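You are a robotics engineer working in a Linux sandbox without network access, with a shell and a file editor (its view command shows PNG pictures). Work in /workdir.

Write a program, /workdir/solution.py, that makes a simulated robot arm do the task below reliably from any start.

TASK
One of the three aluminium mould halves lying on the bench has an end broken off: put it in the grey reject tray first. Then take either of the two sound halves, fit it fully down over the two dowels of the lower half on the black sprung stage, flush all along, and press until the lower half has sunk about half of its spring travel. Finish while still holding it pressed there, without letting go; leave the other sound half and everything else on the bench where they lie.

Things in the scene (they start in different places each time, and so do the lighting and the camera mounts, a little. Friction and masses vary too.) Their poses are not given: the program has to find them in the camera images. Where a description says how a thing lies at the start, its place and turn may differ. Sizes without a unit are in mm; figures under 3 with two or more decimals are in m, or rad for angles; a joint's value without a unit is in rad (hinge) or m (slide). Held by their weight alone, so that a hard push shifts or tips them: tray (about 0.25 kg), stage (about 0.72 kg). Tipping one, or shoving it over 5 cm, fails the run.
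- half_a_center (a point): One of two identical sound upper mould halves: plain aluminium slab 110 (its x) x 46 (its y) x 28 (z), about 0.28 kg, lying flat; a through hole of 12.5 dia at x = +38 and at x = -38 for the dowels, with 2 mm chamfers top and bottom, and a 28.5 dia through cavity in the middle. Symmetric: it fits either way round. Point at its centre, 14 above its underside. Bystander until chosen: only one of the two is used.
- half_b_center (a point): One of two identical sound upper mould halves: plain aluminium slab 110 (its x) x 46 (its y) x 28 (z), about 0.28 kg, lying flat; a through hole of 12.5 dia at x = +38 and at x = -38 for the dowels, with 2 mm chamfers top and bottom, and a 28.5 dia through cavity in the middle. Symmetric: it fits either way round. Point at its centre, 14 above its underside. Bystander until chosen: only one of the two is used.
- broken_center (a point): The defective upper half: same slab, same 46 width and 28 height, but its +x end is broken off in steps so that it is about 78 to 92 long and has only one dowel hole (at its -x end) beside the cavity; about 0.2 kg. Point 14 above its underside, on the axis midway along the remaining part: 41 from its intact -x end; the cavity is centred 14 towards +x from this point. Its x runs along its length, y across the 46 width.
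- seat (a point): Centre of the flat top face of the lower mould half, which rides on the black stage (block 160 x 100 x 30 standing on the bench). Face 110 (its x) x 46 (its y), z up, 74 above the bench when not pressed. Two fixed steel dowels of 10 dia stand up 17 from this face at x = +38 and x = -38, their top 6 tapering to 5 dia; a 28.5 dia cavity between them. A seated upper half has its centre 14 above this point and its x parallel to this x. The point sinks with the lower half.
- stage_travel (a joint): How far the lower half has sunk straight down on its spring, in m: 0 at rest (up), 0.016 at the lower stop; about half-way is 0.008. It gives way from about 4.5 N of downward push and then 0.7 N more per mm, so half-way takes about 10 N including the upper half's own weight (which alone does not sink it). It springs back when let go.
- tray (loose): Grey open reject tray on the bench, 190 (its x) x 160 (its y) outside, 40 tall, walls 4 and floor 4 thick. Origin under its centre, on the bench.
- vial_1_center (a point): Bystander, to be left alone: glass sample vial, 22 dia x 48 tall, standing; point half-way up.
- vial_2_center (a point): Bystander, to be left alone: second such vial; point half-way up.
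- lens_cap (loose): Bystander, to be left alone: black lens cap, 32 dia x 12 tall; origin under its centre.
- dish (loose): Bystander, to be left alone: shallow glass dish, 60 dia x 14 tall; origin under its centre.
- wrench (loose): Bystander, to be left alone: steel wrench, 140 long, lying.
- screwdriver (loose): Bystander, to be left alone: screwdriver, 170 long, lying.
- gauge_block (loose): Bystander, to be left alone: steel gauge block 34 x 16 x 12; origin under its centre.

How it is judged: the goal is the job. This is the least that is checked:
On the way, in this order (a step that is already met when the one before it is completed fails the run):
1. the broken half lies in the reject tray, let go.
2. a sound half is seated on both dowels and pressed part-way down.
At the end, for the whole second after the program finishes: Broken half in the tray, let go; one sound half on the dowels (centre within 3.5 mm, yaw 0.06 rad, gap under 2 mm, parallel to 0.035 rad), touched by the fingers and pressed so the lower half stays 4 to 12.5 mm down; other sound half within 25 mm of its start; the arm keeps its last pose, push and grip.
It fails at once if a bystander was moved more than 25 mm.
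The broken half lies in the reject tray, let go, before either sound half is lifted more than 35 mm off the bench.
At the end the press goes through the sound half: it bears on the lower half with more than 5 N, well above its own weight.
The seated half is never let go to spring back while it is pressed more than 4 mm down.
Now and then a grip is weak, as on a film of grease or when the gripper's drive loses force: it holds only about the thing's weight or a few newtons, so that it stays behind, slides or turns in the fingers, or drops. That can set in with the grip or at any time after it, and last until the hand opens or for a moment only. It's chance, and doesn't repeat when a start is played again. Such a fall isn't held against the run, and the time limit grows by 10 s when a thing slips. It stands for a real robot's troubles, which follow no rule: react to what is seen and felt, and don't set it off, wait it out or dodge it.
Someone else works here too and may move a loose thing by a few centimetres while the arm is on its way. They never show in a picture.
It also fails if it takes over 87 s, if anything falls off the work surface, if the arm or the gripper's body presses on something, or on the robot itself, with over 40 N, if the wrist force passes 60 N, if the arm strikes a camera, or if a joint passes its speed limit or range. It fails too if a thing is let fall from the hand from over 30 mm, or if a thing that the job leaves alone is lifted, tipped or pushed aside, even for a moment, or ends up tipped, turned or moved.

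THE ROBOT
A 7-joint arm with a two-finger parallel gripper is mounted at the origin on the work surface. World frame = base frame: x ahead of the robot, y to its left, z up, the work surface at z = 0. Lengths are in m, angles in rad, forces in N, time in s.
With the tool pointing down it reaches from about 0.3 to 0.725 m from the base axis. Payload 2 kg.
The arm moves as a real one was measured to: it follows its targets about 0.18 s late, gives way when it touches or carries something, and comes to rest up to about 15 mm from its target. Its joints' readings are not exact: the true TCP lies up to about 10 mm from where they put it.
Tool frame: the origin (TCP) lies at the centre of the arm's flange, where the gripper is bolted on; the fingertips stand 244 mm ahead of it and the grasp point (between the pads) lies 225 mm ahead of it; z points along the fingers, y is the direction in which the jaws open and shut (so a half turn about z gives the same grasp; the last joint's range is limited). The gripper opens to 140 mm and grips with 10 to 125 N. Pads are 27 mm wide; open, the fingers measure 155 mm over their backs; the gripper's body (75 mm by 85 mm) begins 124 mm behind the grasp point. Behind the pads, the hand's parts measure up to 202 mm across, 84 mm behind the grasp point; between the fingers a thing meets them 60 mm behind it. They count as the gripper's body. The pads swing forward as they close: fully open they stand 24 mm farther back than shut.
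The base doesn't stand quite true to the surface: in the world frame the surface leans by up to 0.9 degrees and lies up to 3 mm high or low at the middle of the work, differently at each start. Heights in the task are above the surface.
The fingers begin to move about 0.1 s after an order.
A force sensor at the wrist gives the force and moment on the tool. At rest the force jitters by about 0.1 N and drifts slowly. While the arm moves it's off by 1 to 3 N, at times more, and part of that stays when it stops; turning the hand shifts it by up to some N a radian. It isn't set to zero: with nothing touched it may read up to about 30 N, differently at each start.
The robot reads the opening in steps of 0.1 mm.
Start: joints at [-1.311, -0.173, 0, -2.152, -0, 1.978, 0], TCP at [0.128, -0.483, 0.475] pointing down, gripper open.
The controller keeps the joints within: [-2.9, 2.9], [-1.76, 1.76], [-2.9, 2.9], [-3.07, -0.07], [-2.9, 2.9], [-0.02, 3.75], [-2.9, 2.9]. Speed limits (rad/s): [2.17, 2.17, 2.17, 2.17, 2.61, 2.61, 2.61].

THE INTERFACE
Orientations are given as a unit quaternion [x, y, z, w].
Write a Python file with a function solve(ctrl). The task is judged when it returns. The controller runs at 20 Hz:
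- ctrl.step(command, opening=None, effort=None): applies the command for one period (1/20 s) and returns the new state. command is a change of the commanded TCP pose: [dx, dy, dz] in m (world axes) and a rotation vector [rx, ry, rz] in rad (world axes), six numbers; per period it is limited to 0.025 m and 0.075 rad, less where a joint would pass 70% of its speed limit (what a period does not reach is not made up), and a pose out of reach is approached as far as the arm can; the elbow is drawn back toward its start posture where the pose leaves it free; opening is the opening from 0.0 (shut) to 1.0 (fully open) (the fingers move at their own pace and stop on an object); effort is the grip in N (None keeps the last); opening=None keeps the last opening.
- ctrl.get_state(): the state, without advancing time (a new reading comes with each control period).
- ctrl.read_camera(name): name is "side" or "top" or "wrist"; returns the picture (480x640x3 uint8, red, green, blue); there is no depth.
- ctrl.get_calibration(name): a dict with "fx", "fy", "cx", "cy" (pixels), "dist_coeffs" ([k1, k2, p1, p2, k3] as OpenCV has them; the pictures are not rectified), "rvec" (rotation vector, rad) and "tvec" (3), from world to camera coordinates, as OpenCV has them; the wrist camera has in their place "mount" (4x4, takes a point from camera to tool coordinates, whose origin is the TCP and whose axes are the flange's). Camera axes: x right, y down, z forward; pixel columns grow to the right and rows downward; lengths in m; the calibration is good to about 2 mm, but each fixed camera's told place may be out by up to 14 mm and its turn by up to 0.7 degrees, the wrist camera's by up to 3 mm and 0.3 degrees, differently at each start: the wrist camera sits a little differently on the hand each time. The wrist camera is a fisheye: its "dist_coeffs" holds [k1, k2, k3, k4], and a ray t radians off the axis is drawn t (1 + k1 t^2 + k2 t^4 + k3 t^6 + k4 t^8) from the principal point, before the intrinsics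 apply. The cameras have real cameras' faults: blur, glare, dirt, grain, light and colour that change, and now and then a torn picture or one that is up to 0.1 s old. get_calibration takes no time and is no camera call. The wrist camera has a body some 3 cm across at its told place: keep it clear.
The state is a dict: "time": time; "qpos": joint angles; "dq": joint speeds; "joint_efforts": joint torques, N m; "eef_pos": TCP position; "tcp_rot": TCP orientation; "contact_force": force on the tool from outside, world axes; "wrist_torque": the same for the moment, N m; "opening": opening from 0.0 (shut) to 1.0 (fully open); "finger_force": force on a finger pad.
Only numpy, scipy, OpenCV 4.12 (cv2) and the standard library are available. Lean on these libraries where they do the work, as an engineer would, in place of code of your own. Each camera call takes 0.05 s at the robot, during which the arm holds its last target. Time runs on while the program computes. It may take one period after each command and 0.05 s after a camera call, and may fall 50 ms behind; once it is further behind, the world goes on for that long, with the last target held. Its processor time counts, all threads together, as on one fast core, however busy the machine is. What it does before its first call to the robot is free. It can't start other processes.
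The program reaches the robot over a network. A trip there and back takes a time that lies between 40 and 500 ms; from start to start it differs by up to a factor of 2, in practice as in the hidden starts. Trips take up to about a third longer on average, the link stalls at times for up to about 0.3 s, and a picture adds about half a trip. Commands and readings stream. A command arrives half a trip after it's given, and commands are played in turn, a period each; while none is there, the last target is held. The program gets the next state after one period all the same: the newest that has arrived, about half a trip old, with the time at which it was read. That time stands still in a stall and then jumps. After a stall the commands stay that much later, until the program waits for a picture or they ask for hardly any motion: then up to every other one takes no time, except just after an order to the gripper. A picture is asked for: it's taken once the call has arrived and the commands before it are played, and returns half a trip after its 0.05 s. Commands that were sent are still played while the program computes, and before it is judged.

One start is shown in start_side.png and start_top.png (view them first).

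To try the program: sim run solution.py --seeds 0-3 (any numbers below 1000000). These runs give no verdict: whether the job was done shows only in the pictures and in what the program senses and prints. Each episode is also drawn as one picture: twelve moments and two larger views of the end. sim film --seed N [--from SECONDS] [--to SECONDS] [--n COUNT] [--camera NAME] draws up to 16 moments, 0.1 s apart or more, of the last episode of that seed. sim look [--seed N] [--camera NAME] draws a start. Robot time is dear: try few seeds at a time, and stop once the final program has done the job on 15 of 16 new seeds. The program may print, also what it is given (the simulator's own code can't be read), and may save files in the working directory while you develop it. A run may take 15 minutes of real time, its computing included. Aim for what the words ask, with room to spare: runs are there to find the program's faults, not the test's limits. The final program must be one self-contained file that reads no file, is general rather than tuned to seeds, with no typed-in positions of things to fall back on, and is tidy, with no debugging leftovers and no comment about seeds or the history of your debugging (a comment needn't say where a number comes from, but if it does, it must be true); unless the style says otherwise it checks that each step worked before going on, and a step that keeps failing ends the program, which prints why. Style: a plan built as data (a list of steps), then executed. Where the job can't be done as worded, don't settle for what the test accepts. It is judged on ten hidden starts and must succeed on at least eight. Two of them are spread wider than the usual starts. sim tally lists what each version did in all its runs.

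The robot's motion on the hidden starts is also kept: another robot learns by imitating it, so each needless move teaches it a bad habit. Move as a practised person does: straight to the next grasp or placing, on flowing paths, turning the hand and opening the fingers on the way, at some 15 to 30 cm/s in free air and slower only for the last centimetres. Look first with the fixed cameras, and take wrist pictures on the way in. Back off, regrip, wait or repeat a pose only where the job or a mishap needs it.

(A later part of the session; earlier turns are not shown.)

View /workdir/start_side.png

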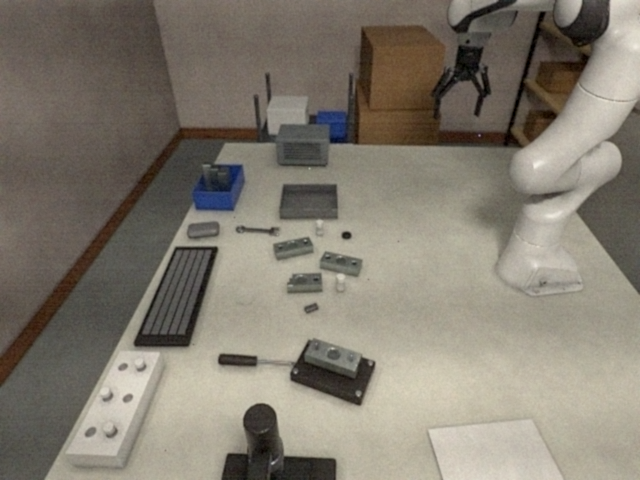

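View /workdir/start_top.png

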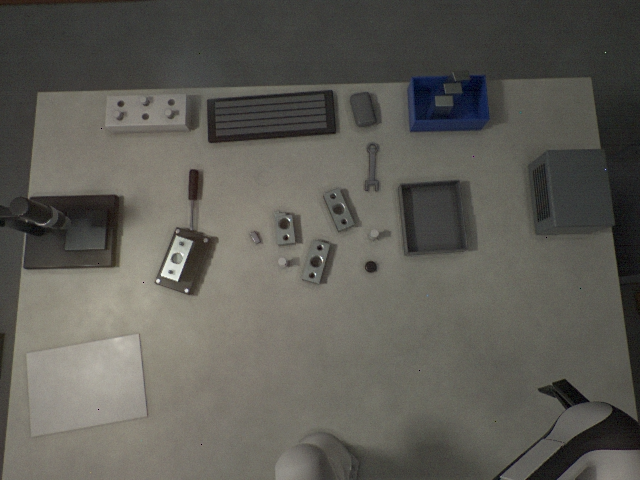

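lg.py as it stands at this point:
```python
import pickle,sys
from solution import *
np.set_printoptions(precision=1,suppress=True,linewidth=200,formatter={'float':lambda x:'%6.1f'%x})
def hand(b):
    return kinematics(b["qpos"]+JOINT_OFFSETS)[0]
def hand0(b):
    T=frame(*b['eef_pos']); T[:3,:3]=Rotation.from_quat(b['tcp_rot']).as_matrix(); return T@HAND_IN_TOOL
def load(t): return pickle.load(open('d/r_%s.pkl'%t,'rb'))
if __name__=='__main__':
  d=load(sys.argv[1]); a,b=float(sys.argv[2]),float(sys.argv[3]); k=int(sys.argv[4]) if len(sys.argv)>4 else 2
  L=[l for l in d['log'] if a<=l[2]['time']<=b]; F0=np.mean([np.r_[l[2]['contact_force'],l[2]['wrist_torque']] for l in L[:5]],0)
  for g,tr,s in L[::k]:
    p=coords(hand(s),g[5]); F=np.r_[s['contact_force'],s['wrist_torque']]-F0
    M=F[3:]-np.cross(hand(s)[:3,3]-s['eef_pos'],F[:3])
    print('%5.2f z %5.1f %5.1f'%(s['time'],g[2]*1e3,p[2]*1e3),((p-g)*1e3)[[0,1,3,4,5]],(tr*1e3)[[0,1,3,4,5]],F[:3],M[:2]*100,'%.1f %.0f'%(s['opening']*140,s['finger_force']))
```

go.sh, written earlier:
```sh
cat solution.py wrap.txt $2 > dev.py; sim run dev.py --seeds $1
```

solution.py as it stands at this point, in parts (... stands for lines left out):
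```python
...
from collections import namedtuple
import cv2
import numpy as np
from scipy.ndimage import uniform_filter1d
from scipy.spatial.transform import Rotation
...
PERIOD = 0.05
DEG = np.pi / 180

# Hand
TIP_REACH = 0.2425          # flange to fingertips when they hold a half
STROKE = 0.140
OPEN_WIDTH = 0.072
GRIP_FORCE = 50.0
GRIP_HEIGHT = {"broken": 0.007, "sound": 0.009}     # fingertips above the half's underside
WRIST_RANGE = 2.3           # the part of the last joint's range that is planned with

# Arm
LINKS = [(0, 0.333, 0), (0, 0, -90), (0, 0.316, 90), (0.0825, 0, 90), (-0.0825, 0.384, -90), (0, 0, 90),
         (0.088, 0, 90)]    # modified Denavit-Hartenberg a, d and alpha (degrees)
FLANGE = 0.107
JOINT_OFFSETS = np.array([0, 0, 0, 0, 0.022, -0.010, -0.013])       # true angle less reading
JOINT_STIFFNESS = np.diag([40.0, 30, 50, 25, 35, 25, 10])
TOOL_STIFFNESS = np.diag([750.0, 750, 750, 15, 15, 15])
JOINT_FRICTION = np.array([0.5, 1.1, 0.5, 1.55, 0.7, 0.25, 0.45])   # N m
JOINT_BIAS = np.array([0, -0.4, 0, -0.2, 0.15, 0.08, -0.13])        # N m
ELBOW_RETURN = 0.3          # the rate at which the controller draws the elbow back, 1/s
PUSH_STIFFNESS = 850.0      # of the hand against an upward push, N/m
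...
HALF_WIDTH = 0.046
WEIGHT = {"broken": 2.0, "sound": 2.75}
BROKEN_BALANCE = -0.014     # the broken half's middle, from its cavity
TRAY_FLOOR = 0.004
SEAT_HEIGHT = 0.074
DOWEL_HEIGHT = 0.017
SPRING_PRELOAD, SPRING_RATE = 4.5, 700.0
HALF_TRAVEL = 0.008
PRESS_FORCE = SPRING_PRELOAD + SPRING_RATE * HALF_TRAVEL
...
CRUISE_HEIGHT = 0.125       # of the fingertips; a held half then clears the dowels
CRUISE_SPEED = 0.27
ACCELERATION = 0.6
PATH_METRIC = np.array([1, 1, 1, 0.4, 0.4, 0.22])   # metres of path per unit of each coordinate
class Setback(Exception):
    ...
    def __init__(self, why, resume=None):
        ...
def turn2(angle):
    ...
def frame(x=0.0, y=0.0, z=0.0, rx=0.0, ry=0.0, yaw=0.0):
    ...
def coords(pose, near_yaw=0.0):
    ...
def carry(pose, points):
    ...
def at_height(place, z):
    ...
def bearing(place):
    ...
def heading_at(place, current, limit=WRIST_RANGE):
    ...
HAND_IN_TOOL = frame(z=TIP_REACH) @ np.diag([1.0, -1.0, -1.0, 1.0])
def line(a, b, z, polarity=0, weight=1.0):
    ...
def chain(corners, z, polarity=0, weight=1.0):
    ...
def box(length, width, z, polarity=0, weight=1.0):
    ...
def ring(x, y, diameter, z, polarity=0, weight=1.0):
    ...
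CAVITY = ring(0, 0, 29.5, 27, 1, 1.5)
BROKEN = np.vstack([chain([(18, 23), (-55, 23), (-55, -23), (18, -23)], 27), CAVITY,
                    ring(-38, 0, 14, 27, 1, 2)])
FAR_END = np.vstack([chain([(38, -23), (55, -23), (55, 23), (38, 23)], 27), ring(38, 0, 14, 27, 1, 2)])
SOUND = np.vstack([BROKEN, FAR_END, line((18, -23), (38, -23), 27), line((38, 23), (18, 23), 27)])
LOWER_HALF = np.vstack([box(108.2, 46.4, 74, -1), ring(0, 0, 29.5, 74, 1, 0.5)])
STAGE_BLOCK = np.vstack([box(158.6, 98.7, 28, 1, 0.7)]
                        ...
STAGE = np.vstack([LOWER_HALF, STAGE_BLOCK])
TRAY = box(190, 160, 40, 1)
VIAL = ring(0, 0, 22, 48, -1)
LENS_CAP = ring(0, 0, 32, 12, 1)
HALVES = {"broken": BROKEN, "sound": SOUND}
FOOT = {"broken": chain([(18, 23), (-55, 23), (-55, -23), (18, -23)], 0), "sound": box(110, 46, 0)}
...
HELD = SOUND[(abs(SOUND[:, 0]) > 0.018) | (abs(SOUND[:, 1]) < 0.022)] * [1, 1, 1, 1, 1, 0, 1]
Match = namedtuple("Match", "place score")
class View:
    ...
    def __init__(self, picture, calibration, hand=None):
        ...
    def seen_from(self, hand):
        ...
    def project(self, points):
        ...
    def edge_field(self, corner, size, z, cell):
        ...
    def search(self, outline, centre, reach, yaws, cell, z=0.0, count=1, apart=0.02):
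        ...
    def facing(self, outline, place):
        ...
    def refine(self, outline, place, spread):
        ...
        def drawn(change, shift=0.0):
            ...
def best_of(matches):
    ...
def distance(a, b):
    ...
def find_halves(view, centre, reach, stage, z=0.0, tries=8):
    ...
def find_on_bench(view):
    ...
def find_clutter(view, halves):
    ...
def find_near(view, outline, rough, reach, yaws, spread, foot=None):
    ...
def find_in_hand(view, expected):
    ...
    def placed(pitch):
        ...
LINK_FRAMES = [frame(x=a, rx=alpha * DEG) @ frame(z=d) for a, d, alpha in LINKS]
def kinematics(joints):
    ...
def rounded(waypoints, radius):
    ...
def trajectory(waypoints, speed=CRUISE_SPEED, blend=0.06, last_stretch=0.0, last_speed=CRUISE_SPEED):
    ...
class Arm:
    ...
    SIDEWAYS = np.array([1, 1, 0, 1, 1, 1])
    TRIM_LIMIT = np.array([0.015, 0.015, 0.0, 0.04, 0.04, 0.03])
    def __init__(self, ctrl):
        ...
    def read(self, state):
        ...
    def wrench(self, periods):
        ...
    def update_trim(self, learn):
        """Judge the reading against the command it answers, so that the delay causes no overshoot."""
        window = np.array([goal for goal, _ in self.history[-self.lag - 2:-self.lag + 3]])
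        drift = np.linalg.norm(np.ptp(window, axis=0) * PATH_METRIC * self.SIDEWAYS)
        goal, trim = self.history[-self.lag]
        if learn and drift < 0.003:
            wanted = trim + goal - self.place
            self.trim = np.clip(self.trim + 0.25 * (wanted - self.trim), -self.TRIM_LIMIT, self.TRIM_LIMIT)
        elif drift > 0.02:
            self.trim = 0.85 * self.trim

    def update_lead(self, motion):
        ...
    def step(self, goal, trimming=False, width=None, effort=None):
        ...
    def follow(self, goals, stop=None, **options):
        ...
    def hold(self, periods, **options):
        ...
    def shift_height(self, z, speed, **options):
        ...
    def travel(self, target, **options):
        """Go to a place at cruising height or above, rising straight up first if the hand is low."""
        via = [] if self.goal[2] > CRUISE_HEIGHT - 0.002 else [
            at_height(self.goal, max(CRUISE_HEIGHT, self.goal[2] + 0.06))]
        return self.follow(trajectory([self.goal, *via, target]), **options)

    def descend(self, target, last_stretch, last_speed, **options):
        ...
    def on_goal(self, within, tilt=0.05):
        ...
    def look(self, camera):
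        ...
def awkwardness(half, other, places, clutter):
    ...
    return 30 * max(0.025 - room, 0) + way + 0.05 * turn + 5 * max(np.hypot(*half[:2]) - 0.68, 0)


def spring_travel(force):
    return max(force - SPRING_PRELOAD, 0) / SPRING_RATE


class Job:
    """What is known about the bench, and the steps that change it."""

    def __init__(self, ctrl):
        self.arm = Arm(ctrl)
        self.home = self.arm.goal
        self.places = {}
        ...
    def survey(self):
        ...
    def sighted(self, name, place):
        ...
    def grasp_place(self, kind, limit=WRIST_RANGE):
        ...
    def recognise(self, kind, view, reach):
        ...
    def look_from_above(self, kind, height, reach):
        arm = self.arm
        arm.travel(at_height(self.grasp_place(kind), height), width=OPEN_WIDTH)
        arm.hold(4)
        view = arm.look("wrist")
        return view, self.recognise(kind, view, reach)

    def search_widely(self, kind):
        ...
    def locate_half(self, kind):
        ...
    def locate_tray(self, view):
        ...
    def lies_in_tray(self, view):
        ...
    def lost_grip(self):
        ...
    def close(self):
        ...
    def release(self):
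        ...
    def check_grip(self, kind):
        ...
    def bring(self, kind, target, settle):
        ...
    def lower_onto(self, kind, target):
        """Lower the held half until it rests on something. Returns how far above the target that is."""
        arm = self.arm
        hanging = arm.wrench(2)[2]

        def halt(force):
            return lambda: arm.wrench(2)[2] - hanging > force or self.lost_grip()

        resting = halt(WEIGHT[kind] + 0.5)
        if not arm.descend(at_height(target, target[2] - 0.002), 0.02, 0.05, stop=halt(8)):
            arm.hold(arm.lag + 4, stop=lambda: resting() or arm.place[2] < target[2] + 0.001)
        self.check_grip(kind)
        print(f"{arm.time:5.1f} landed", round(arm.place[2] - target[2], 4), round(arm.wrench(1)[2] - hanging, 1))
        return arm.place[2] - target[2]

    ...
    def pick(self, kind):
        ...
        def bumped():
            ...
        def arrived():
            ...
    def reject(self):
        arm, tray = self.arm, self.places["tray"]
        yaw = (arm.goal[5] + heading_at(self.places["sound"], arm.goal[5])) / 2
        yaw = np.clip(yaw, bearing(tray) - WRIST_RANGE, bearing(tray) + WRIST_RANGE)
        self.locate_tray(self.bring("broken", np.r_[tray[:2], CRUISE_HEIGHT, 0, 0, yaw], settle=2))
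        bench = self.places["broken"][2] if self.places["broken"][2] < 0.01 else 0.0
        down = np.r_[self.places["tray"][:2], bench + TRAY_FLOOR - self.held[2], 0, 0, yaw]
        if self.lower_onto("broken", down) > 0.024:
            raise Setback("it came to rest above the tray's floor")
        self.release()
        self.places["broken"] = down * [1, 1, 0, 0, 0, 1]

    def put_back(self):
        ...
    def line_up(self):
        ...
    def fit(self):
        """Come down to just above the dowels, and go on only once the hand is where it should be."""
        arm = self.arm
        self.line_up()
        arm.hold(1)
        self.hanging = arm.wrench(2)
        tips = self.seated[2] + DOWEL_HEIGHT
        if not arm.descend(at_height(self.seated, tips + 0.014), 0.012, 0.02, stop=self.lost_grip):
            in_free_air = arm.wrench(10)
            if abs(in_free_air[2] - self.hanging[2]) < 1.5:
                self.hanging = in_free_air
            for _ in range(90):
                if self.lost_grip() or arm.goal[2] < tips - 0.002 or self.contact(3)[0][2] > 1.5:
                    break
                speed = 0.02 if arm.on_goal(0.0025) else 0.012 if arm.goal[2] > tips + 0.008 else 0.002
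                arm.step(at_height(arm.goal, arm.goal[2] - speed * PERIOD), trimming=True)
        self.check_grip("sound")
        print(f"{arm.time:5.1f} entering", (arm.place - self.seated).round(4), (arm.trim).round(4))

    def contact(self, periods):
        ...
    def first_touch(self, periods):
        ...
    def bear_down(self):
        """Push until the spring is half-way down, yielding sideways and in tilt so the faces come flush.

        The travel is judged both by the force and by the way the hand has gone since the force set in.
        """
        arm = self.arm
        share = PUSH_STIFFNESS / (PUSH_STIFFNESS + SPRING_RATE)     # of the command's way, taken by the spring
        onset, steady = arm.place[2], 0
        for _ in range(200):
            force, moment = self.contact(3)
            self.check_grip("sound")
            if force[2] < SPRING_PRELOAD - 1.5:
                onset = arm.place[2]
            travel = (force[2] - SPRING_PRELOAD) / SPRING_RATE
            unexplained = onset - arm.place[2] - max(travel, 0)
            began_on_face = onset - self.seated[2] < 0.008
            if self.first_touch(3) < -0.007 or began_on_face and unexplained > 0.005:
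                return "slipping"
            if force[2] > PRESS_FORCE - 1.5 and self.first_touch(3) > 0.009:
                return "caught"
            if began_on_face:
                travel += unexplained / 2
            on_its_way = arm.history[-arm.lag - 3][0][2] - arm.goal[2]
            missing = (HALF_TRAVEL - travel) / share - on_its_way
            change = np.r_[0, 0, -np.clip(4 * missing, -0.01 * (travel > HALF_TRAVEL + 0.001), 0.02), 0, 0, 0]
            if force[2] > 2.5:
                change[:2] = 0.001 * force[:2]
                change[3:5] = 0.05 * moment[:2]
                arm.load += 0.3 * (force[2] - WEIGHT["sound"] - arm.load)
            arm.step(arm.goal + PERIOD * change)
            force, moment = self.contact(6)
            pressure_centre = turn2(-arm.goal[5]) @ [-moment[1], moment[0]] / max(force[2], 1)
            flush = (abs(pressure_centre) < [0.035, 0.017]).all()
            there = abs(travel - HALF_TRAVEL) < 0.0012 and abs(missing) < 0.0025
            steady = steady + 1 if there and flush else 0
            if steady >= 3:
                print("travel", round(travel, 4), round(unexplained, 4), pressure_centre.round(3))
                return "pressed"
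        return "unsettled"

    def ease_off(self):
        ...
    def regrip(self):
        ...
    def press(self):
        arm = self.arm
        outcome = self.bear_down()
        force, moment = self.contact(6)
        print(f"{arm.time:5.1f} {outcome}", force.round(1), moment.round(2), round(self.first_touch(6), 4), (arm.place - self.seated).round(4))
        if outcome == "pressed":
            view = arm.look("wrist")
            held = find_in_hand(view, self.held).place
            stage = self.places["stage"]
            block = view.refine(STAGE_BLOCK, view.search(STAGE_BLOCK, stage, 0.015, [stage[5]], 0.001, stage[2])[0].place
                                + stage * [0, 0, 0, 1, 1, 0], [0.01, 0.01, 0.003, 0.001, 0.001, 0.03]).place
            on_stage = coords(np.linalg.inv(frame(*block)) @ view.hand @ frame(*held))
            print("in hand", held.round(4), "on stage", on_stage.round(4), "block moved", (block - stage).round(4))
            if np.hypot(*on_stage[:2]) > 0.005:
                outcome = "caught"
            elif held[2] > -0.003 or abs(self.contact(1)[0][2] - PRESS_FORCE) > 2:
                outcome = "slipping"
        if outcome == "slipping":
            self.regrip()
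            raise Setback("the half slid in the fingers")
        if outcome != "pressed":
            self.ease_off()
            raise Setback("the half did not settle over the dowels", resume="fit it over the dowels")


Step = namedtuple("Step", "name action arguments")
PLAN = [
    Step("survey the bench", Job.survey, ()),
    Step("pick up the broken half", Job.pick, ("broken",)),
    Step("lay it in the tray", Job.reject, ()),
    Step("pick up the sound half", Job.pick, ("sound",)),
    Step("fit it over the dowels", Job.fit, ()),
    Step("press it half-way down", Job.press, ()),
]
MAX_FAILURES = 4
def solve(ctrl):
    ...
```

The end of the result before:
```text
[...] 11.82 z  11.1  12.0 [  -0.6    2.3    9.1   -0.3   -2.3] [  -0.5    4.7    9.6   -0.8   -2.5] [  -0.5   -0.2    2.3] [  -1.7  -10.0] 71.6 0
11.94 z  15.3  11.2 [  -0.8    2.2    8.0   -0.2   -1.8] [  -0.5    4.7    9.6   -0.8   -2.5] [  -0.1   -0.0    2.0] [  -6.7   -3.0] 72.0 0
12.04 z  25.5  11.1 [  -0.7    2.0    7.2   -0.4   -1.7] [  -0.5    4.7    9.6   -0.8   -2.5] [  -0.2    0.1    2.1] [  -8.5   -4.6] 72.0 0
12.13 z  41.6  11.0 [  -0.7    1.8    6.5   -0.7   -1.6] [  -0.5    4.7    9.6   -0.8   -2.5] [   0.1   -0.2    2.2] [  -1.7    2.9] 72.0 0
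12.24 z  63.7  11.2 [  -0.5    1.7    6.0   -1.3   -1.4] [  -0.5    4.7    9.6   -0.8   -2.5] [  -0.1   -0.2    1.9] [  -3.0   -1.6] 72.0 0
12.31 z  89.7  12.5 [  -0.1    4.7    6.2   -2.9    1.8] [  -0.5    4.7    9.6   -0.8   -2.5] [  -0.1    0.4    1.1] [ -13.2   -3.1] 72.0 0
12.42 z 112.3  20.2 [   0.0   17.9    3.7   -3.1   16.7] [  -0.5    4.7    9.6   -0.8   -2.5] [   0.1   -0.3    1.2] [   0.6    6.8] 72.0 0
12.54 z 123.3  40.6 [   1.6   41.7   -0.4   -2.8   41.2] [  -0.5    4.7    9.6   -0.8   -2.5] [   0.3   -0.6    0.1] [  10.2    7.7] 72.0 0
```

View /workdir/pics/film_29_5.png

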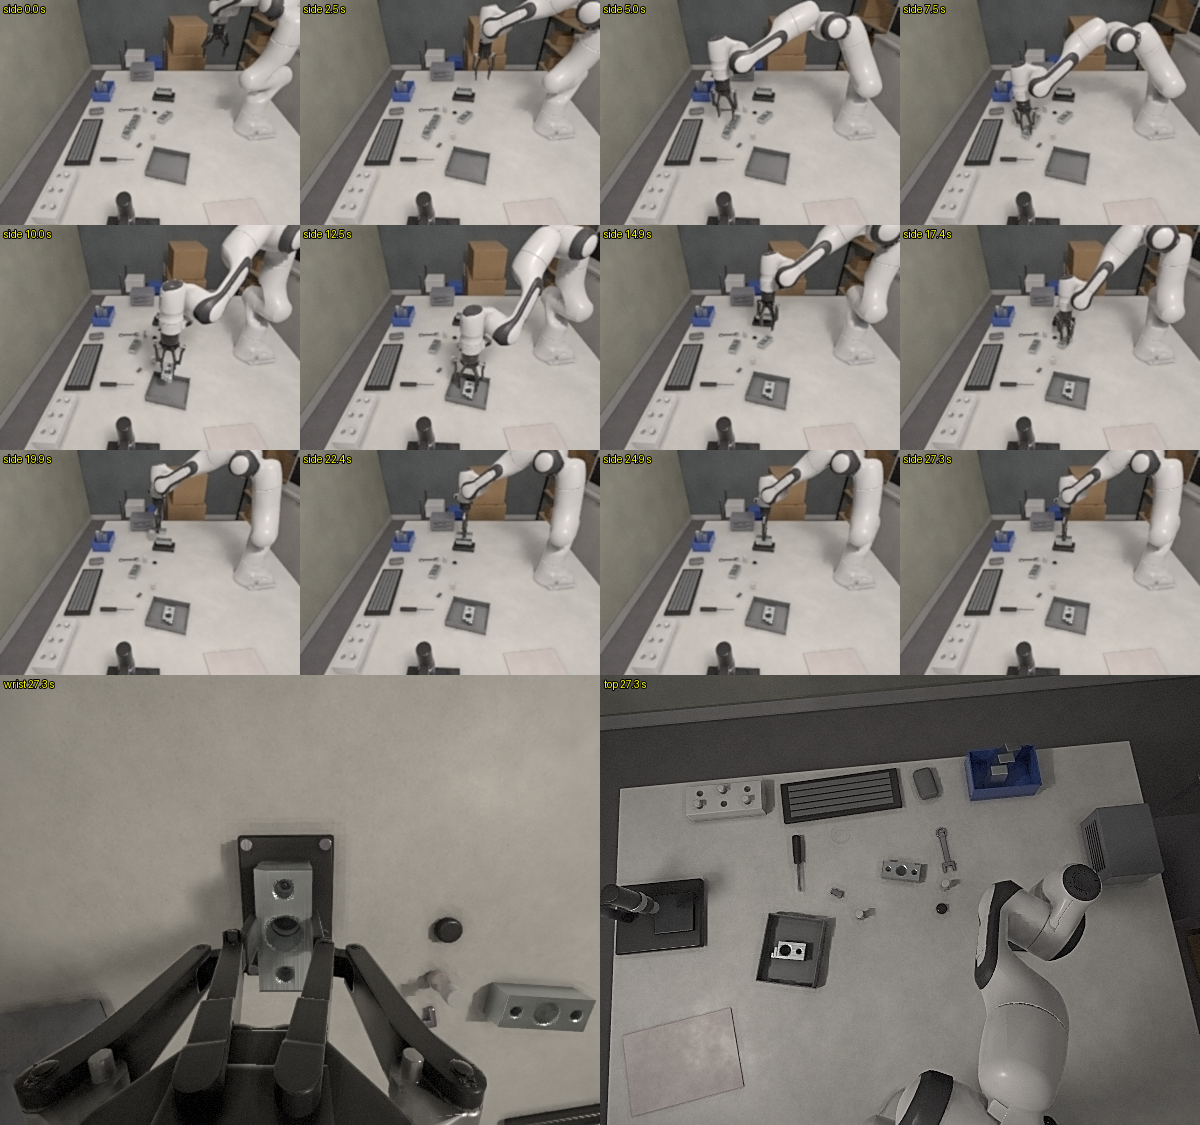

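```bash
cd /workdir; python3 - <<'E'
from lg import *
for t in ('36148','20144','53367','37897'):
  d=load(t)
  for n,im,s,k,pl,held in d['pics'][1:]:
    J=kinematics(s['qpos'])[2]; b=d['log'][k-1][2]
    print(t,'v',J@s['dq']*1e3,'before',(kinematics(b['qpos'])[2]@b['dq']*1e3)[:3],'dt %.2f'%(s['time']-b['time']),'moved',(hand(s)-hand(b))[:3,3]*1e3)
E
```

```text
36148 v [   3.8   -7.7    4.2  -19.9   -2.8   -4.9] before [ 106.9   94.9  -31.7] dt 0.51 moved [  17.4    5.7   -4.0]
36148 v [  -3.5    0.7    0.6    2.8    2.7   -3.3] before [ -98.3 -209.4  -24.0] dt 0.50 moved [ -17.9  -36.9   -0.6]
36148 v [   0.4   -7.4   -1.8    0.4   -3.8  -15.6] before [ -35.0  161.4    5.7] dt 0.53 moved [  -6.2   18.2   -0.2]
36148 v [   1.8   -0.9    1.0   -5.3   -5.6   -6.0] before [ -16.0  132.4    2.0] dt 0.59 moved [   4.1   16.1   -0.7]
36148 v [  -0.1   -0.0    0.0   -1.9   -0.8    3.7] before [   0.3   -0.0   -0.2] dt 0.58 moved [  -0.0    0.0   -0.3]
20144 v [   6.1   -3.2    2.2  -19.6   -8.7    1.6] before [  94.1  119.1  -37.5] dt 0.46 moved [  16.8   13.0   -6.6]
20144 v [   5.2   -8.9   -1.6   -2.4   -2.5    7.3] before [ -58.5   81.8    2.6] dt 0.45 moved [  -8.4   11.8   -0.3]
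20144 v [  -0.7    0.8   -1.2   -2.2   -0.9   21.9] before [ -20.8  -89.1    0.4] dt 0.46 moved [  -3.4   -9.0   -0.4]
20144 v [   2.6    1.2    0.9    6.6   -5.1    1.5] before [  50.6 -183.3   -0.4] dt 0.60 moved [  13.7  -30.8   -1.5]
20144 v [  -0.1    0.6   -1.6    4.3    4.9   -1.9] before [  -0.2   -0.6    0.5] dt 0.43 moved [  -0.1   -0.0    0.4]
53367 v [   1.0    1.0   -0.8   -8.0   -1.5    5.3] before [  80.4  113.3  -31.8] dt 0.57 moved [  14.0   10.5   -4.4]
53367 v [   1.1    1.2   -0.2   -1.7   -0.4    4.4] before [ -63.5 -118.1    0.2] dt 0.32 moved [  -7.1  -12.5   -0.0]
53367 v [   7.3   -3.2   -4.3    7.9    5.2   -7.9] before [  35.0   54.0   -1.2] dt 0.34 moved [   8.1    3.5   -1.5]
53367 v [   6.5  -11.0    3.4  -23.3  -10.0  -12.7] before [  37.0   58.8   -2.4] dt 0.36 moved [   6.7    2.6   -0.3]
53367 v [   0.4    0.5   -3.2    0.8   -1.2   -0.6] before [  -0.4    0.9   -2.2] dt 0.32 moved [   0.1   -0.0   -0.8]
37897 v [  10.4  -11.5    6.2  -29.8  -15.2  -12.7] before [  66.4   34.2  -28.2] dt 0.32 moved [   9.8   -2.6   -1.7]
37897 v [   2.7   -7.4   -4.6    0.2   -2.6  -13.6] before [-106.3   79.5    0.2] dt 0.41 moved [ -11.4    4.9   -0.8]
37897 v [   0.3    7.5   -0.5   -5.7    3.1   17.1] before [  -8.0  -47.6    0.3] dt 0.32 moved [  -0.3   -2.1    0.1]
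37897 v [   2.5    3.9    0.9    5.1   -1.1    5.5] before [  13.0  -33.9   -2.8] dt 0.37 moved [   3.1   -0.7    0.1]
37897 v [  -0.1   -0.4   -0.6    0.1   -0.2   -0.2] before [   1.1   -0.3    0.2] dt 0.34 moved [  -0.0    0.0   -0.3]
```

```bash
cd /workdir; python3 - <<'E'
from lg import *
for t in ('36148','20144','53367','37897'):
  d=load(t); n,im,s,k,pl,held=d['pics'][-2]; st=d['places']['stage']; v=View(im,d['cal']['wrist'],hand(s))
  uv=v.project(carry(frame(*st),STAGE[:,:3])); hull=cv2.convexHull(v.project(carry(v.hand@frame(*d['held']),np.vstack([SOUND,FOOT['sound']])[:,:3])).astype('f'))
  keep=np.array([cv2.pointPolygonTest(hull,(float(a),float(b)),True)<-5 and b<260 for a,b in uv])
  print(st*1e3,v.refine(STAGE[keep],st,[.01,.01,.01,.012,.012,.1]).place*1e3,keep.mean(), (hand(d['pics'][-1][2])@frame(*d['held']))[:3,3]*1e3)
E
```

```text
[ 429.1  375.7    4.9   18.6   -0.1 -296.0] [ 428.8  375.9    3.3   21.5    2.7 -294.3] 0.5795454545454546 [ 426.7  376.3   74.1]
[ 496.8 -327.3   -0.4    6.3   -9.8   55.5] [ 496.9 -327.4   -1.3    3.2  -13.9   57.5] 0.5681818181818182 [ 495.4 -327.8   66.8]
[ 585.5  224.7    2.0  -11.6   -1.6 -296.3] [ 585.5  224.7    1.6  -12.3   -1.9 -295.6] 0.5340909090909091 [ 585.9  227.0   67.8]
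[ 478.7 -327.7   -3.3   15.7    6.6 -149.9] [ 478.6 -327.7   -3.5   17.6    8.8 -150.3] 0.6041666666666666 [ 479.5 -330.2   62.4]
```

```bash
cd /workdir; python3 - <<'E'
s=open('solution.py').read()
def rep(a,b):
    global s
    assert a in s,a
    s=s.replace(a,b)
rep('"sound": 0.009}','"sound": 0.010}')
rep('held[2] > -0.003','held[2] > -0.002')
rep('''self.history[-self.lag - 2:-self.lag + 3]])''','''self.history[-self.lag - 2:]])''')
rep('''        return self.follow(trajectory([self.goal, *via, target]), **options)''','''        return self.follow(trajectory([self.goal, *via, target], last_stretch=0.008, last_speed=0.04), **options)''')
rep('''                change[:2] = 0.001 * force[:2]
                change[3:5] = 0.05 * moment[:2]
''','''                across = turn2(arm.goal[5])[:, 1]
                change[:2] = 0.001 * beyond(force[:2], 0.8)
                change[3:5] = 0.07 * beyond(moment[:2] @ across, 0.15) * across
''')
rep('''            pressure_centre = turn2(-arm.goal[5]) @ [-moment[1], moment[0]] / max(force[2], 1)
            flush = (abs(pressure_centre) < [0.035, 0.017]).all()
''','''            pressure_centre = -moment[:2] @ across / max(force[2], 1)
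            flush = abs(pressure_centre) < 0.035
''')
rep('''                across = turn2(arm.goal[5])[:, 1]
''','')
rep('''        onset, steady = arm.place[2], 0
''','''        across = turn2(arm.goal[5])[:, 1]
        onset, steady = arm.place[2], 0
''')
rep('''class Job:''','''def beyond(value, dead_band):
    return value - np.clip(value, -dead_band, dead_band)


class Job:''')
rep('target[2] - 0.002), 0.02, 0.05, stop=halt(8))','target[2] - 0.001), 0.025, 0.05, stop=halt(8))')
rep('''        arm.hold(1)
''','')
rep('''np.r_[tray[:2], CRUISE_HEIGHT, 0, 0, yaw], settle=2)''','''np.r_[tray[:2], CRUISE_HEIGHT, 0, 0, yaw], settle=0)''')
rep('arm.hold(4)\n        view','arm.hold(3)\n        view')
open('solution.py','w').write(s)
E
sh go.sh 6-13
```

```text
seed 6: ran (27.91 s, 0.52 s of it while the program computed)
  peaks (forces smoothed over 0.04 s; joint_speed as a share of its limit): {'wrist_N': 9.23, 'joint_speed': 0.37}
  printed:
      4.9 broken seen [ 0.6939  0.098   0.0108 -0.0004  0.0003  4.1579] 0.71 [ 0.008 -0.     0.011 -0.     0.    -0.031]
      7.4 gripped 0.0437 54 [ 0.0151  0.     -0.007  -0.     -0.005  -0.    ] [ 0.0004  0.001   0.0001  0.0038 -0.0024  0.0046]
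     10.4 tray seen [ 0.5926 -0.3081  0.0027 -0.0034  0.0052 -0.0805] 0.66 [ 0.004  0.002  0.003 -0.003  0.005 -0.011]
     12.0 landed -0.0002 0.5
     15.4 sound seen [ 0.4902 -0.02    0.006  -0.0006  0.0001  2.0784] 0.71 [ 0.008  0.002  0.006 -0.001  0.    -0.016]
     17.7 gripped 0.0437 53 [ 0.0005 -0.     -0.0104 -0.     -0.0019 -0.    ] [ 0.0005  0.0008  0.0004  0.0023 -0.0013  0.0005]
     20.9 stage seen [ 0.5454  0.2983  0.0083 -0.0032 -0.0061 -0.0899] 0.65 [ 0.001  0.     0.008 -0.003 -0.006 -0.02 ]
     20.9 in hand [ 0.0007  0.0008 -0.0059  0.     -0.0071 -0.0007] 0.65 -0.0072
     23.3 entering [-0.001  -0.0009  0.018  -0.0016 -0.0018 -0.0065] [-0.0031  0.006   0.      0.0204  0.0077 -0.0023]
    travel 0.007 0.0004 -0.013
     26.1 pressed [-0.5 -0.7  9.2] [0.15 0.11 0.09] 0.0002 [-0.0003  0.0013 -0.0066  0.0052  0.0038 -0.0254]
    in hand [ 0.0003  0.001  -0.0052 -0.0002 -0.0069  0.0005] on stage [ 0.0005 -0.0001  0.0682  0.0045  0.0047 -0.0246] block moved [-0.0012  0.0017 -0.0003  0.      0.0001 -0.0007]
    log 40720 lag 9
seed 7: ran (27.64 s, 0.57 s of it while the program computed)
  peaks (forces smoothed over 0.04 s; joint_speed as a share of its limit): {'wrist_N': 8.61, 'joint_speed': 0.37}
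  printed:
      4.3 broken seen [ 0.6018 -0.0838  0.0094  0.0001 -0.      2.4644] 0.63 [ 0.004 -0.004  0.009  0.    -0.     0.021]
      6.7 gripped 0.0436 53 [-0.0166  0.     -0.008   0.      0.0107  0.    ] [ 0.0009 -0.0029  0.0012 -0.0144 -0.0021 -0.0025]
      9.6 tray seen [ 0.637   0.257  -0.0005  0.0002 -0.0007  0.1686] 0.64 [ 0.021  0.009 -0.001  0.    -0.001  0.029]
     11.3 landed 0.0045 6.9
     14.9 sound seen [ 0.5276  0.0041  0.0044 -0.0018  0.0016  3.9511] 0.85 [ 0.002  0.     0.004 -0.002  0.002  3.113]
     17.4 gripped 0.0435 54 [-0.0014  0.     -0.0109 -0.      0.0061  0.    ] [ 0.0011  0.0008  0.0009  0.0028 -0.0024 -0.0057]
     20.5 stage seen [ 0.4155 -0.2852 -0.0001  0.0121 -0.0085 -0.1924] 0.59 [-0.002 -0.001 -0.     0.012 -0.008 -0.018]
     20.5 in hand [ 0.0004 -0.0004 -0.0084  0.0001 -0.0108  0.0074] 0.63 -0.0109
     22.8 entering [-0.0005  0.0007  0.0216 -0.     -0.0023  0.0002] [-0.0014 -0.0032  0.     -0.0046  0.0019  0.0041]
    travel 0.007 -0.001 -0.011
     25.7 pressed [ 0.9 -0.5  9.7] [ 0.22  0.06 -0.01] 0.0012 [ 0.0001 -0.001  -0.0062 -0.0038  0.0004  0.0023]
    in hand [ 0.0002 -0.0004 -0.0075 -0.0001 -0.0108  0.0061] on stage [ 0.0005 -0.0007  0.0684 -0.0037 -0.0001  0.0011] block moved [-0.0006 -0.0003 -0.0001  0.     -0.0001 -0.0003]
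    log 67477 lag 9
seed 8: ran (29.13 s, 0.46 s of it while the program computed)
  peaks (forces smoothed over 0.04 s; joint_speed as a share of its limit): {'wrist_N': 9.9, 'joint_speed': 0.38}; upsets: ['broken was moved 16 mm at 3.5 s']
  printed:
      4.5 broken seen [ 0.591  -0.0065  0.0026  0.0004  0.0001  2.7141] 0.85 [ 0.011  0.017  0.003  0.     0.    -0.009]
      7.0 gripped 0.0438 53 [-0.0162  0.     -0.0077  0.      0.0095 -0.    ] [ 0.0013 -0.0024  0.0009 -0.0145 -0.0036  0.0041]
      9.9 tray seen [ 0.5062 -0.357  -0.0047 -0.0015  0.0001 -0.0638] 0.68 [ 0.008  0.007 -0.005 -0.002  0.     0.006]
     11.8 landed 0.0009 0.4
     15.5 sound seen [ 0.443  -0.0215  0.0016  0.0004 -0.0003  3.9523] 0.68 [ 0.001  0.008  0.002  0.    -0.     3.115]
     18.0 gripped 0.0436 54 [-0.0011  0.     -0.0108  0.      0.0012 -0.    ] [ 0.0013  0.0003  0.0008  0.0006 -0.0019  0.0049]
     20.9 stage seen [ 0.4804  0.2245  0.0026 -0.0052 -0.0047  0.1982] 0.65 [-0.008 -0.002  0.003 -0.005 -0.005 -0.011]
     20.9 in hand [-0.0014 -0.0005 -0.0054  0.0003  0.0023  0.0003] 0.59 0.0023
     23.6 entering [ 0.0008 -0.0021  0.0193 -0.007  -0.0048  0.0042] [-0.0024  0.006   0.      0.0177  0.0054 -0.0084]
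    travel 0.0071 -0.0005 0.02
     27.1 pressed [-0.8 -0.5  9.5] [ 0.24 -0.15  0.02] 0.0036 [-0.0007 -0.0001 -0.0035 -0.0058  0.0134 -0.0072]
    in hand [-0.0014 -0.0005 -0.0053 -0.0001  0.0024  0.0009] on stage [ 0.0001 -0.0008  0.0703 -0.0038  0.0143 -0.0088] block moved [-0.0011  0.0007 -0.0003  0.      0.      0.0025]
    log 53322 lag 10
seed 9: ran (27.06 s, 0.48 s of it while the program computed)
  peaks (forces smoothed over 0.04 s; joint_speed as a share of its limit): {'wrist_N': 9.96, 'joint_speed': 0.43}; upsets: ['broken was moved 22 mm at 3.5 s']
  printed:
      4.5 broken seen [ 0.6995  0.0137  0.0024 -0.0005  0.0026  1.9216] 0.79 [-0.026 -0.02   0.002 -0.     0.003  0.037]
      6.8 gripped 0.0438 52 [-0.0119  0.     -0.0081 -0.     -0.0045  0.    ] [-0.0019  0.0015  0.001   0.0061 -0.0024 -0.0063]
      9.7 tray seen [ 0.5483  0.289  -0.0067 -0.0023  0.0018  0.214 ] 0.7 [-0.012  0.009 -0.007 -0.002  0.002  0.005]
     11.3 landed -0.0007 0.2
     14.4 sound seen [ 0.4549  0.0709 -0.0029  0.0008 -0.0008  0.7137] 0.74 [-0.013 -0.005 -0.003  0.001 -0.001  0.016]
     16.8 gripped 0.0438 53 [-0.001   0.     -0.0109  0.      0.0015 -0.    ] [ 0.0015 -0.0003  0.0009  0.0007 -0.0028  0.0014]
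     20.2 stage seen [ 0.5799 -0.3715  0.0049 -0.0018  0.0175  0.1913] 0.62 [ 0.003  0.002  0.005 -0.002  0.017 -0.018]
     20.2 in hand [-0.0018  0.0018 -0.0044  0.0002  0.0171  0.0058] 0.58 0.017
     22.3 entering [-0.0015  0.0008  0.0189 -0.0006 -0.0005  0.0046] [-0.0017 -0.0017  0.     -0.0045 -0.0003  0.0046]
    travel 0.0071 -0.0005 -0.007
     25.2 pressed [-0.5  0.7  9.6] [-0.16  0.03 -0.01] 0.0023 [-0.0013 -0.0005 -0.005  -0.0067 -0.0014  0.0047]
    in hand [-0.0017  0.0016 -0.0046  0.0001  0.0172  0.0038] on stage [ 0.0004  0.0009  0.0689 -0.007   0.0002  0.    ] block moved [-0.0015 -0.0016 -0.0004 -0.     -0.      0.0026]
    log 11450 lag 8
seed 10: ran (28.53 s, 0.69 s of it while the program computed)
  peaks (forces smoothed over 0.04 s; joint_speed as a share of its limit): {'wrist_N': 10.09, 'joint_speed': 0.38}
  printed:
      4.4 broken seen [ 0.522   0.0724  0.0052  0.0007 -0.      1.5132] 0.78 [ 0.002 -0.004  0.005  0.001 -0.    -0.023]
      7.2 gripped 0.044 51 [-0.0134 -0.     -0.0065 -0.      0.0088  0.    ] [ 0.0018  0.0005 -0.0004 -0.0083 -0.0055 -0.0009]
     10.4 tray seen [ 0.5965 -0.3469  0.0001  0.0118 -0.0078  0.1782] 0.67 [ 0.013 -0.02   0.     0.012 -0.008  0.004]
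     12.2 landed -0.0007 0.0
     15.7 sound seen [ 0.6508 -0.0226 -0.0007 -0.0004  0.0029  3.2485] 0.74 [ 0.007 -0.005 -0.001 -0.     0.003 -0.033]
     18.2 gripped 0.0438 56 [-0.0002  0.     -0.0105  0.      0.0034  0.    ] [ 0.0002 -0.0001  0.0005 -0.0034 -0.0009 -0.0016]
     20.9 stage seen [ 0.4847  0.223   0.0047  0.0015  0.     -0.2463] 0.69 [-0.004 -0.     0.005  0.002  0.    -0.002]
     20.9 in hand [ 0.0011 -0.0013 -0.009   0.0005  0.0004 -0.0141] 0.57 0.0003
     23.5 entering [-0.0006  0.0003  0.0187  0.0001 -0.0007 -0.0073] [-0.0025  0.0077  0.      0.0265  0.0083 -0.0004]
    travel 0.007 0.0011 -0.011
     26.6 pressed [-0.2 -0.5  9. ] [-0.13  0.13  0.05] -0.0024 [ 0.0011  0.0012 -0.0088  0.0025 -0.0041 -0.0087]
    in hand [ 0.0002 -0.0019 -0.0052  0.0004  0.0005  0.0028] on stage [ 0.0006  0.      0.0691  0.0033 -0.0035  0.008 ] block moved [-0.0004  0.001  -0.0009  0.      0.0001 -0.0002]
    log 42355 lag 9
seed 11: ran (25.97 s, 0.67 s of it while the program computed)
  peaks (forces smoothed over 0.04 s; joint_speed as a share of its limit): {'wrist_N': 9.86, 'joint_speed': 0.29}
  printed:
      3.3 broken seen [ 0.45   -0.1947 -0.0021  0.      0.0001  5.2952] 0.67 [ 0.022 -0.005 -0.002  0.     0.    -0.011]
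      6.2 gripped 0.044 52 [ 0.0131 -0.     -0.0055 -0.      0.0006  0.    ] [ 0.0019  0.0001 -0.0015 -0.0001 -0.0008 -0.0017]
      8.5 tray seen [ 0.3893 -0.3697 -0.0056  0.0023 -0.0027 -0.1879] 0.63 [ 0.016 -0.006 -0.006  0.002 -0.003 -0.013]
     10.2 landed 0.0006 4.2
     13.3 sound seen [ 0.4245 -0.0746  0.0051  0.0007  0.0003  5.1029] 0.7 [0.021 0.001 0.005 0.001 0.    3.078]
     15.9 gripped 0.0433 52 [ 0.     -0.     -0.0107 -0.      0.002  -0.    ] [ 0.0007  0.0003  0.0007 -0.0008 -0.0012  0.0005]
     18.8 stage seen [ 0.4523  0.2009 -0.0035 -0.0042 -0.0073 -0.3292] 0.72 [ 0.002  0.008 -0.003 -0.004 -0.007 -0.015]
     18.8 in hand [ 0.0047  0.0014 -0.0157 -0.     -0.0054  0.0021] 0.63 -0.0054
     21.4 entering [-0.001   0.0003  0.0144  0.0044  0.0021  0.0092] [ 0.0036 -0.0046  0.     -0.0243 -0.0152 -0.0032]
    travel 0.007 -0.0003 -0.012
     24.1 pressed [-0.5  0.3  9.5] [-0.17  0.18  0.03] 0.0007 [ 0.0009 -0.0001 -0.0064  0.0032  0.0019  0.0147]
    in hand [ 0.004   0.0014 -0.0141  0.0001 -0.0053 -0.0013] on stage [0.0004 0.     0.0697 0.0025 0.0032 0.0124] block moved [-0.0002  0.0004 -0.0008  0.     -0.     -0.0011]
    log 40066 lag 8
seed 12: ran (28.61 s, 0.66 s of it while the program computed)
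  peaks (forces smoothed over 0.04 s; joint_speed as a share of its limit): {'wrist_N': 10.71, 'joint_speed': 0.37}
  printed:
      4.6 broken seen [0.5972 0.0851 0.0081 0.0004 0.0001 1.688 ] 0.86 [ 0.001 -0.009  0.008  0.     0.     0.012]
      7.0 gripped 0.0437 53 [-0.0172 -0.     -0.0064 -0.      0.0182  0.    ] [ 0.0017 -0.0029 -0.0003 -0.0172 -0.0066 -0.0059]
     10.2 tray seen [ 0.4803 -0.3531  0.0074  0.0002  0.0019 -0.0073] 0.58 [ 0.003 -0.022  0.007  0.     0.002 -0.007]
     12.0 landed 0.001 5.5
     15.5 sound seen [ 0.4298 -0.0187  0.0036 -0.0005 -0.0005  0.2923] 0.76 [-0.    -0.011  0.004 -0.    -0.     0.013]
     17.9 gripped 0.0436 52 [-0.0011  0.     -0.0111 -0.      0.0029 -0.    ] [ 0.0012 -0.0002  0.0011  0.0038 -0.0021  0.0201]
     20.8 stage seen [ 0.5573  0.2615  0.0041 -0.0119 -0.0135  0.1502] 0.7 [ 0.     0.     0.004 -0.012 -0.014  0.011]
     20.8 in hand [ 0.0007 -0.0003 -0.0086 -0.0003 -0.0059 -0.0174] 0.57 -0.006
     23.5 entering [ 0.0003 -0.0029  0.0173 -0.0095 -0.0072 -0.0003] [-0.0026  0.0056  0.      0.0182  0.0083  0.0012]
    travel 0.007 -0.0001 -0.017
     26.7 pressed [ 0.2 -0.2  9.4] [0.24 0.2  0.1 ] 0.0005 [-0.0005  0.0012 -0.0064 -0.      0.0015 -0.0173]
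    in hand [ 0.0001 -0.0001 -0.0073  0.     -0.0059 -0.0159] on stage [ 0.0002 -0.0002  0.0691  0.0007  0.0021 -0.0178] block moved [-0.0016  0.0015 -0.0005  0.     -0.      0.0009]
    log 29056 lag 9
seed 13: ran (28.26 s, 0.53 s of it while the program computed)
  peaks (forces smoothed over 0.04 s; joint_speed as a share of its limit): {'wrist_N': 10.6, 'joint_speed': 0.46}; upsets: ['broken was moved 32 mm at 3.2 s']
  printed:
      4.6 broken seen [ 0.658  -0.0412  0.0073 -0.0032  0.0005  5.8688] 0.69 [-0.026 -0.039  0.007 -0.003  0.001  0.004]
      7.0 gripped 0.0436 54 [ 0.0152  0.     -0.0077 -0.      0.0005  0.    ] [-0.001   0.0006  0.0007  0.0002 -0.0016 -0.0115]
     10.1 tray seen [ 0.4359  0.2854  0.0025  0.0249 -0.0149 -0.2588] 0.79 [-0.01  -0.015  0.003  0.025 -0.015 -0.014]
     11.8 landed 0.0014 12.1
     15.0 sound seen [ 0.4535  0.0359  0.0007 -0.0011 -0.0001  1.6454] 0.75 [-0.01  -0.012  0.001 -0.001 -0.    -3.172]
     17.3 gripped 0.0438 53 [-0.001  -0.     -0.0097 -0.      0.0036  0.    ] [ 0.0007 -0.0009 -0.0003 -0.0046 -0.0019 -0.0041]
     20.9 stage seen [ 0.4744 -0.3279  0.0033  0.0081  0.0158 -0.1687] 0.67 [0.001 0.009 0.003 0.008 0.016 0.006]
     20.9 in hand [-0.0019  0.0021 -0.0051 -0.0004  0.014   0.0011] 0.6 0.0139
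     23.1 entering [-0.0012  0.0014  0.0215 -0.0022  0.0016 -0.0164] [-0.001  -0.0032  0.     -0.0021 -0.0055  0.03  ]
    travel 0.007 -0.0002 -0.013
     26.1 pressed [ 0.1 -0.1  9.4] [ 0.17  0.1  -0.05] 0.0006 [-0.     -0.0002 -0.0064 -0.0026 -0.004  -0.001 ]
    in hand [-0.0023  0.0019 -0.0051 -0.0004  0.0141 -0.0004] on stage [ 0.0002  0.0005  0.0674 -0.0017 -0.0034 -0.0006] block moved [-0.0006 -0.0008 -0.0003 -0.     -0.     -0.0002]
    log 1543 lag 10
seed 6 drawn, picture: /workdir/pics/film_37_6.png
seed 7 drawn, picture: /workdir/pics/film_37_7.png
seed 8 drawn, picture: /workdir/pics/film_37_8.png
seed 9 drawn, picture: /workdir/pics/film_37_9.png
seed 10 drawn, picture: /workdir/pics/film_37_10.png
seed 11 drawn, picture: /workdir/pics/film_37_11.png
seed 12 drawn, picture: /workdir/pics/film_37_12.png
seed 13 drawn, picture: /workdir/pics/film_37_13.png
8 run
```

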